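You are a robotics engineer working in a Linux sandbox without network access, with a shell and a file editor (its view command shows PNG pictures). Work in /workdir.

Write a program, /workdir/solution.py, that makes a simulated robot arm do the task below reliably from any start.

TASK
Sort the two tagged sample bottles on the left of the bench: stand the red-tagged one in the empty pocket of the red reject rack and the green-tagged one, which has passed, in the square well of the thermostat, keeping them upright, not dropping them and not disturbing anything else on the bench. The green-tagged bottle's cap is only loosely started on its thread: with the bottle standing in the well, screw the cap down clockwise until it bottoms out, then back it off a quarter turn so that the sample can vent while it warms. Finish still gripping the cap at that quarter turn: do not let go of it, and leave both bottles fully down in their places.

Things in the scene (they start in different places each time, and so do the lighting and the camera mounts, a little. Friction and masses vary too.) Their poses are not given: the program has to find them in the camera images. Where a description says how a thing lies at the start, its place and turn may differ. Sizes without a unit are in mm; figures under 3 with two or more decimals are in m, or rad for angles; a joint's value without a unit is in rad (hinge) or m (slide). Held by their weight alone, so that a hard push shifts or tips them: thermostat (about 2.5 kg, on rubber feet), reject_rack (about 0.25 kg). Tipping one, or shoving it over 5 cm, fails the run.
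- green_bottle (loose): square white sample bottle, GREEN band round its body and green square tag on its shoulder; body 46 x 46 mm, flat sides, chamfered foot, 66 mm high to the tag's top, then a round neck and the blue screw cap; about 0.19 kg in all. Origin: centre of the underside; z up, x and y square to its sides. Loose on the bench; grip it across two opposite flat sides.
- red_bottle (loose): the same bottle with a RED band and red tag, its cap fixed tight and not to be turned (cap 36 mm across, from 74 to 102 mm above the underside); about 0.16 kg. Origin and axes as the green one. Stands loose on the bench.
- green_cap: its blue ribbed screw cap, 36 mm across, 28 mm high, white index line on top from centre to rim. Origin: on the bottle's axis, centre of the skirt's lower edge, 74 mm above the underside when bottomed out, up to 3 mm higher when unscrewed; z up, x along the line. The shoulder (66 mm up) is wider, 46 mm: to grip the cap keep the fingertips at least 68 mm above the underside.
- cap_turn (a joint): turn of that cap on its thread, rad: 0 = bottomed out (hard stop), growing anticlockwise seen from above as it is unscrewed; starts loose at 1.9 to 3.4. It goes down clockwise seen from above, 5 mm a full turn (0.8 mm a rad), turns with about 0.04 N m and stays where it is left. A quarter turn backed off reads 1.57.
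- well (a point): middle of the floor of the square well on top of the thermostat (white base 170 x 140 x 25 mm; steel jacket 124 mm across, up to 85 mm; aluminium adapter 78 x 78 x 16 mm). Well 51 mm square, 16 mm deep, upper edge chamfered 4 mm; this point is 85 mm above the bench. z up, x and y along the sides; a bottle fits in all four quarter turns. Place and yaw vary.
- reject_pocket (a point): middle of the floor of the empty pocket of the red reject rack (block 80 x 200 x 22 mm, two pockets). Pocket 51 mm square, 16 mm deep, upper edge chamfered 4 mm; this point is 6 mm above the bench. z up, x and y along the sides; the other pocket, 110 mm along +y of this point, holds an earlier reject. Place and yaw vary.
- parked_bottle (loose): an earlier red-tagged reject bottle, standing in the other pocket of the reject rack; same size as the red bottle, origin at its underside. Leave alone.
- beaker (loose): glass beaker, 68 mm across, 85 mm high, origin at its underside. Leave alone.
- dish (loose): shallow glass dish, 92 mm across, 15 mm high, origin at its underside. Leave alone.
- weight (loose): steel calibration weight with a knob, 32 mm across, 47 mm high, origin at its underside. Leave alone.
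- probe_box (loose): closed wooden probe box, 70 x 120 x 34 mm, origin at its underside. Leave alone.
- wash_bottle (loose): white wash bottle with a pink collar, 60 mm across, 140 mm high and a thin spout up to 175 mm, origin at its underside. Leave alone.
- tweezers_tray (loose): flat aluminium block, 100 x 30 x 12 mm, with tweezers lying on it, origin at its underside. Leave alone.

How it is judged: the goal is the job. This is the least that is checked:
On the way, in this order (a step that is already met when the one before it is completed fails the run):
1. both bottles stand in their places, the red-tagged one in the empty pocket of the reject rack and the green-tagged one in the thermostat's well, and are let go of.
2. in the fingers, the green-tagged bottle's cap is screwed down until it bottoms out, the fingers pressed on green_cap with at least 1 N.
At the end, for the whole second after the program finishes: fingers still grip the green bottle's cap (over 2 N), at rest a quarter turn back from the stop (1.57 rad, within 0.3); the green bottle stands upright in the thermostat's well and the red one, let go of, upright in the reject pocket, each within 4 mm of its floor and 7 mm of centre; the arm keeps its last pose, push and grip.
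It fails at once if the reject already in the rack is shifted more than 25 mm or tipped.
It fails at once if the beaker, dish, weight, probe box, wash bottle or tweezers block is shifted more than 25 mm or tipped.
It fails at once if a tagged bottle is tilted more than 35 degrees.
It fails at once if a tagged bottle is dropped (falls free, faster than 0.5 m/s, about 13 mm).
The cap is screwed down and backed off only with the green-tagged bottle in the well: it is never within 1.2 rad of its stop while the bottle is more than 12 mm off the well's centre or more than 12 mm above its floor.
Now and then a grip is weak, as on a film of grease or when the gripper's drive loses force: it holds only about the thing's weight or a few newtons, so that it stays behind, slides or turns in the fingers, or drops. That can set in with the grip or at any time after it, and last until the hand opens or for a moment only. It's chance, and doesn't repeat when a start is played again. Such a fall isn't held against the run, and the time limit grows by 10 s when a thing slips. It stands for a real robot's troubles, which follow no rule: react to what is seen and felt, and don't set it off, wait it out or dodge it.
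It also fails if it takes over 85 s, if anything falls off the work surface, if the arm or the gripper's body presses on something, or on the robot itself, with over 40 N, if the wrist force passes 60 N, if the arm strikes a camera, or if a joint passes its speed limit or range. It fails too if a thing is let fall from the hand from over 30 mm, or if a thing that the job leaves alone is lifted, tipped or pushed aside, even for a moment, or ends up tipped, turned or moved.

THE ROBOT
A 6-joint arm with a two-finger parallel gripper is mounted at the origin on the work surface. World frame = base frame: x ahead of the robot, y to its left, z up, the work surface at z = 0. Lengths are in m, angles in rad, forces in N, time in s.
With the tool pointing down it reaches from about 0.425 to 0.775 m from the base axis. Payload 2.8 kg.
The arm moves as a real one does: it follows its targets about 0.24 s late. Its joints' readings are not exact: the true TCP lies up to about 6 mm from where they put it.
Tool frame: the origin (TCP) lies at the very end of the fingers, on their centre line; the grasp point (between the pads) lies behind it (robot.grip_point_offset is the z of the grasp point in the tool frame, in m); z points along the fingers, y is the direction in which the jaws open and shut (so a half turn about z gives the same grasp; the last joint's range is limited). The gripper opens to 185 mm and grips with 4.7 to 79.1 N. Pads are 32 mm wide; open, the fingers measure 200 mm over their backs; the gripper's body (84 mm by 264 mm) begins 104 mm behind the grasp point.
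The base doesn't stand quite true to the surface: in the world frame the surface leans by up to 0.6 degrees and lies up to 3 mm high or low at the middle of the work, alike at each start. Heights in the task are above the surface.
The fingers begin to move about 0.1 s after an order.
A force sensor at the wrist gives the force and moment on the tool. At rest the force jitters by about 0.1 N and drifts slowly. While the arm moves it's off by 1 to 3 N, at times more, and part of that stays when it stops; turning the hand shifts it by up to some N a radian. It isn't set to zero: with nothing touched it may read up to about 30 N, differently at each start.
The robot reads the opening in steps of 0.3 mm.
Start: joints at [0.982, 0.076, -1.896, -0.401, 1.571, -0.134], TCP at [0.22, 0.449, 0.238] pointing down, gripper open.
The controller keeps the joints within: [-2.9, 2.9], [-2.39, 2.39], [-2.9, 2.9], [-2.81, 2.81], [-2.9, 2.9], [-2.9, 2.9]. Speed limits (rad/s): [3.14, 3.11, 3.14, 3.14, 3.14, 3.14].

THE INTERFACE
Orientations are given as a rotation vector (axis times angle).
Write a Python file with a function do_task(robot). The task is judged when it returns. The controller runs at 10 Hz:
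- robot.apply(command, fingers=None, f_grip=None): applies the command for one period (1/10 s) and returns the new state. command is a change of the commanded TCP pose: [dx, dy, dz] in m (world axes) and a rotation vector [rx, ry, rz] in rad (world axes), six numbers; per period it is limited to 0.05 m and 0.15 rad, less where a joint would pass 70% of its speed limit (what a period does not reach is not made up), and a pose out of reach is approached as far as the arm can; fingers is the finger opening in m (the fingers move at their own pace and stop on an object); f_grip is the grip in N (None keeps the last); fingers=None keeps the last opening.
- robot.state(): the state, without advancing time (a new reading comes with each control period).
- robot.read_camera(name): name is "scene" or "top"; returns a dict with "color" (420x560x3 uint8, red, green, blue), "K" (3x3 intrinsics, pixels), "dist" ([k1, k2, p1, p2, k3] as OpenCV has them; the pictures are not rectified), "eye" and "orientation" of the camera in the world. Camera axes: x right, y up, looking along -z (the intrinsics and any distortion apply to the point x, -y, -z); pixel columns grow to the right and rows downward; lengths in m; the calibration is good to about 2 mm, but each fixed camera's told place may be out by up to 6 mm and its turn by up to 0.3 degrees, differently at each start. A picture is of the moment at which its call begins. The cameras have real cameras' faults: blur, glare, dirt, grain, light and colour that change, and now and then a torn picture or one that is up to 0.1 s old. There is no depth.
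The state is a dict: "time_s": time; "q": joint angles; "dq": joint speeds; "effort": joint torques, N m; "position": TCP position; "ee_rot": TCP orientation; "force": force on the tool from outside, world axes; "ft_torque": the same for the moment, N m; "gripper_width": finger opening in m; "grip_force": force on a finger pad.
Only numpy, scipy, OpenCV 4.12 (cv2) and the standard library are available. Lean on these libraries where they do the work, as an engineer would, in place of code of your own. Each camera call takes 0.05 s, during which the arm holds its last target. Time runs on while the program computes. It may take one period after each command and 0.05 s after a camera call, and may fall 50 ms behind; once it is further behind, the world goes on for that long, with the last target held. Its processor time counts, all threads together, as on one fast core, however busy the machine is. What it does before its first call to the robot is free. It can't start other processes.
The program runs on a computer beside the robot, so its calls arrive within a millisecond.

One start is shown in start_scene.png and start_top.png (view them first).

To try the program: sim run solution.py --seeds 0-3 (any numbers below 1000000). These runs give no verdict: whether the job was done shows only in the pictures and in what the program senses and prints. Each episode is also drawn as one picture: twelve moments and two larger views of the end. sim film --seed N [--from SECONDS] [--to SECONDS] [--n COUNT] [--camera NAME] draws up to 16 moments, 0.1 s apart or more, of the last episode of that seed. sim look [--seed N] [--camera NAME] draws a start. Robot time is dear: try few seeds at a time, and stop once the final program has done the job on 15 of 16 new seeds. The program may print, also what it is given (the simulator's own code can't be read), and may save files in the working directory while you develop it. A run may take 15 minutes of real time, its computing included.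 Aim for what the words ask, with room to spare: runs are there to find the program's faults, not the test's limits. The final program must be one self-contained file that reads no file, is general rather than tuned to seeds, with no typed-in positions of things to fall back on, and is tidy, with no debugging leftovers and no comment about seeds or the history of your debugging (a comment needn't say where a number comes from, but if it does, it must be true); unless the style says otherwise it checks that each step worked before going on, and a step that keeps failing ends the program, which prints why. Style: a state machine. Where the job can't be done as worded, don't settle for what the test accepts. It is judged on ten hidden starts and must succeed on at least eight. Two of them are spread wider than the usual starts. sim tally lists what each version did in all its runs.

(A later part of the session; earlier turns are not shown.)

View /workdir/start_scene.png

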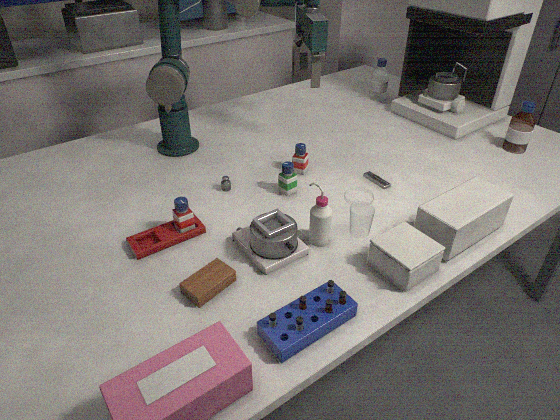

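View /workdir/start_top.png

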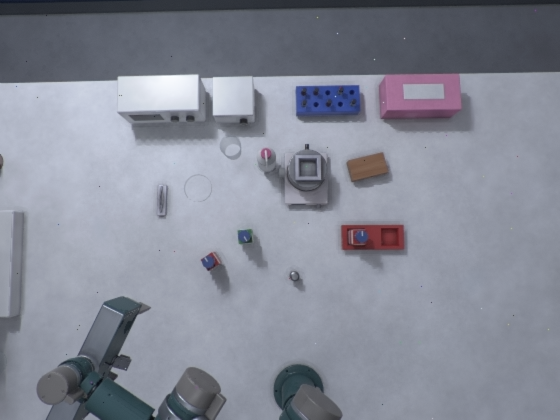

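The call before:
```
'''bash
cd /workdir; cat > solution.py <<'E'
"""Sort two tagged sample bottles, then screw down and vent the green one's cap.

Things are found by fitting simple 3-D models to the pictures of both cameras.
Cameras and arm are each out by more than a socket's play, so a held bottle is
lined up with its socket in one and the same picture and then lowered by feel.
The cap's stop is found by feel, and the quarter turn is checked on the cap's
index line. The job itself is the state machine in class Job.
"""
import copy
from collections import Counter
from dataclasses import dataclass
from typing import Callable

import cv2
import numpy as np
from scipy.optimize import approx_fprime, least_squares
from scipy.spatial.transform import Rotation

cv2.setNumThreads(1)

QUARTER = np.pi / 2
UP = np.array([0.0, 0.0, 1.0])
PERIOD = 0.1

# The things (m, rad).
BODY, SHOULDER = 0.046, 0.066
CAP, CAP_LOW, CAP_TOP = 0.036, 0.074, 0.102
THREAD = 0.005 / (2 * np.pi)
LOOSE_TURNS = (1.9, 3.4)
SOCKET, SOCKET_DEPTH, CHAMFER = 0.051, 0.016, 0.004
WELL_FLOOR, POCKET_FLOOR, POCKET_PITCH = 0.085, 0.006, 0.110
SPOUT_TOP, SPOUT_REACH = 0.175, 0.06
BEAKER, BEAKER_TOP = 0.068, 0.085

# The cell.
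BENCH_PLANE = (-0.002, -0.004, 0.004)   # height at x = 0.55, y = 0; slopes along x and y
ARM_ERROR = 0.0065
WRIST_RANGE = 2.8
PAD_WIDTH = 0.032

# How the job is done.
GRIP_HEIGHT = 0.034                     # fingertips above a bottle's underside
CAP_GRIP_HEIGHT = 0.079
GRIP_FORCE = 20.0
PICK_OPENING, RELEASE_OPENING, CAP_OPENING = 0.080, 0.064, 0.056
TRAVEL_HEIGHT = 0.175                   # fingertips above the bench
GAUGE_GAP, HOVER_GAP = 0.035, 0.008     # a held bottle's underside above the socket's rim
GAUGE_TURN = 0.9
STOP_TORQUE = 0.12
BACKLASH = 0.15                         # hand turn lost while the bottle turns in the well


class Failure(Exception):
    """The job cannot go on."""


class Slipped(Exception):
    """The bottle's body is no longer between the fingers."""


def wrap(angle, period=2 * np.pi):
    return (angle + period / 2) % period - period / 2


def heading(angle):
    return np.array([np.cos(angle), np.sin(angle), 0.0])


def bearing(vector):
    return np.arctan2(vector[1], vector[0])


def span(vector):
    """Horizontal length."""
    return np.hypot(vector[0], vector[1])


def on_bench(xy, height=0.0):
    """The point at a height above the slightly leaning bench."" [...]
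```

View /workdir/pics/z.png

```text
0 ok 2.9 [(array([ 0.445,  0.151, -0.001]), np.float64(1.4)), (array([ 0.457,  0.257, -0.001]), np.float64(1.4))] [0.809 0.069] [ 0.44  -0.306]
1 ok 2.5 [(array([ 0.485,  0.302, -0.001]), np.float64(1.64)), (array([ 0.429,  0.113, -0.001]), np.float64(1.64))] [0.788 0.072] [ 0.464 -0.192]
2 ok 2.4 [(array([ 0.606,  0.223, -0.001]), np.float64(-0.34)), (array([ 0.455,  0.398, -0.   ]), np.float64(-0.34))] [0.779 0.15 ] [ 0.491 -0.297]
3 ok 2.5 [(array([ 0.5  ,  0.294, -0.001]), np.float64(1.28)), (array([ 0.539,  0.124, -0.001]), np.float64(1.28))] [0.788 0.069] [0.842 0.162]
4 ok 2.3 [(array([ 0.535,  0.46 , -0.   ]), np.float64(0.93)), (array([ 0.457,  0.169, -0.001]), np.float64(0.93))] [0.776 0.108] [0.605 0.477]
5 ok 2.1 [(array([ 0.504,  0.153, -0.001]), np.float64(1.78)), (array([ 0.525,  0.402, -0.   ]), np.float64(1.78))] [0.803 0.096] [ 0.548 -0.321]
6 ok 2.3 [(array([ 0.392,  0.297, -0.   ]), np.float64(0.4)), (array([ 0.49 ,  0.365, -0.   ]), np.float64(0.4))] [0.659 0.159] [ 0.527 -0.009]
7 ok 2.8 [(array([ 0.486,  0.293, -0.001]), np.float64(1.84)), (array([ 0.388,  0.17 , -0.001]), np.float64(1.84))] [0.776 0.075] [ 0.845 -0.312]
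8 ok 2.8 [(array([0.415, 0.396, 0.   ]), np.float64(1.6)), (array([ 0.449,  0.167, -0.001]), np.float64(1.6))] [0.782 0.075] [0.635 0.462]
9 ok 3.9 [(array([ 0.497,  0.282, -0.001]), np.float64(1.4)), (array([0.404, 0.44 , 0.   ]), np.float64(1.4))] [0.779 0.132] [ 0.527 -0.192]
10 ok 2.9 [(array([ 0.548,  0.447, -0.   ]), np.float64(0.7)), (array([ 0.562,  0.225, -0.001]), np.float64(0.7))] [0.8   0.099] [0.608 0.471]
11 ok 2.7 [(array([ 0.52 ,  0.313, -0.001]), np.float64(0.66)), (array([ 0.587,  0.165, -0.001]), np.float64(0.66))] [0.731 0.084] [ 0.626 -0.123]
12 ok 2.5 [(array([ 0.483,  0.179, -0.001]), np.float64(1.19)), (array([ 0.512,  0.362, -0.   ]), np.float64(1.19))] [0.797 0.099] [0.851 0.153]
13 ok 2.6 [(array([ 0.512,  0.071, -0.002]), np.float64(1.99)), (array([ 0.45 ,  0.385, -0.   ]), np.float64(1.99))] [0.824 0.03 ] [ 0.398 -0.237]
0.24 0.82; 0.25 0.83; 0.25 0.82; 0.25 0.84; 0.24 0.82; 0.24 0.83; 0.23 0.81; 0.24 0.80; 0.22 0.84; 0.24 0.72; 0.24 0.75; 0.24 0.79; 0.23 0.71; 0.25 0.76; 0.24 0.81; 0.25 0.83; 0.25 0.75; 0.24 0.82; 0.25 0.68; 0.24 0.85; 0.25 0.79; 0.25 0.72; 0.24 0.87; 0.25 0.83; 0.24 0.83; 0.23 0.79; 0.25 0.82; 0.24 0.73; 0.18 0.77; 0.24 0.83; 0.25 0.82; 0.25 0.80; 0.25 0.57; 0.26 0.73; 0.25 0.76; 0.24 0.74;
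```

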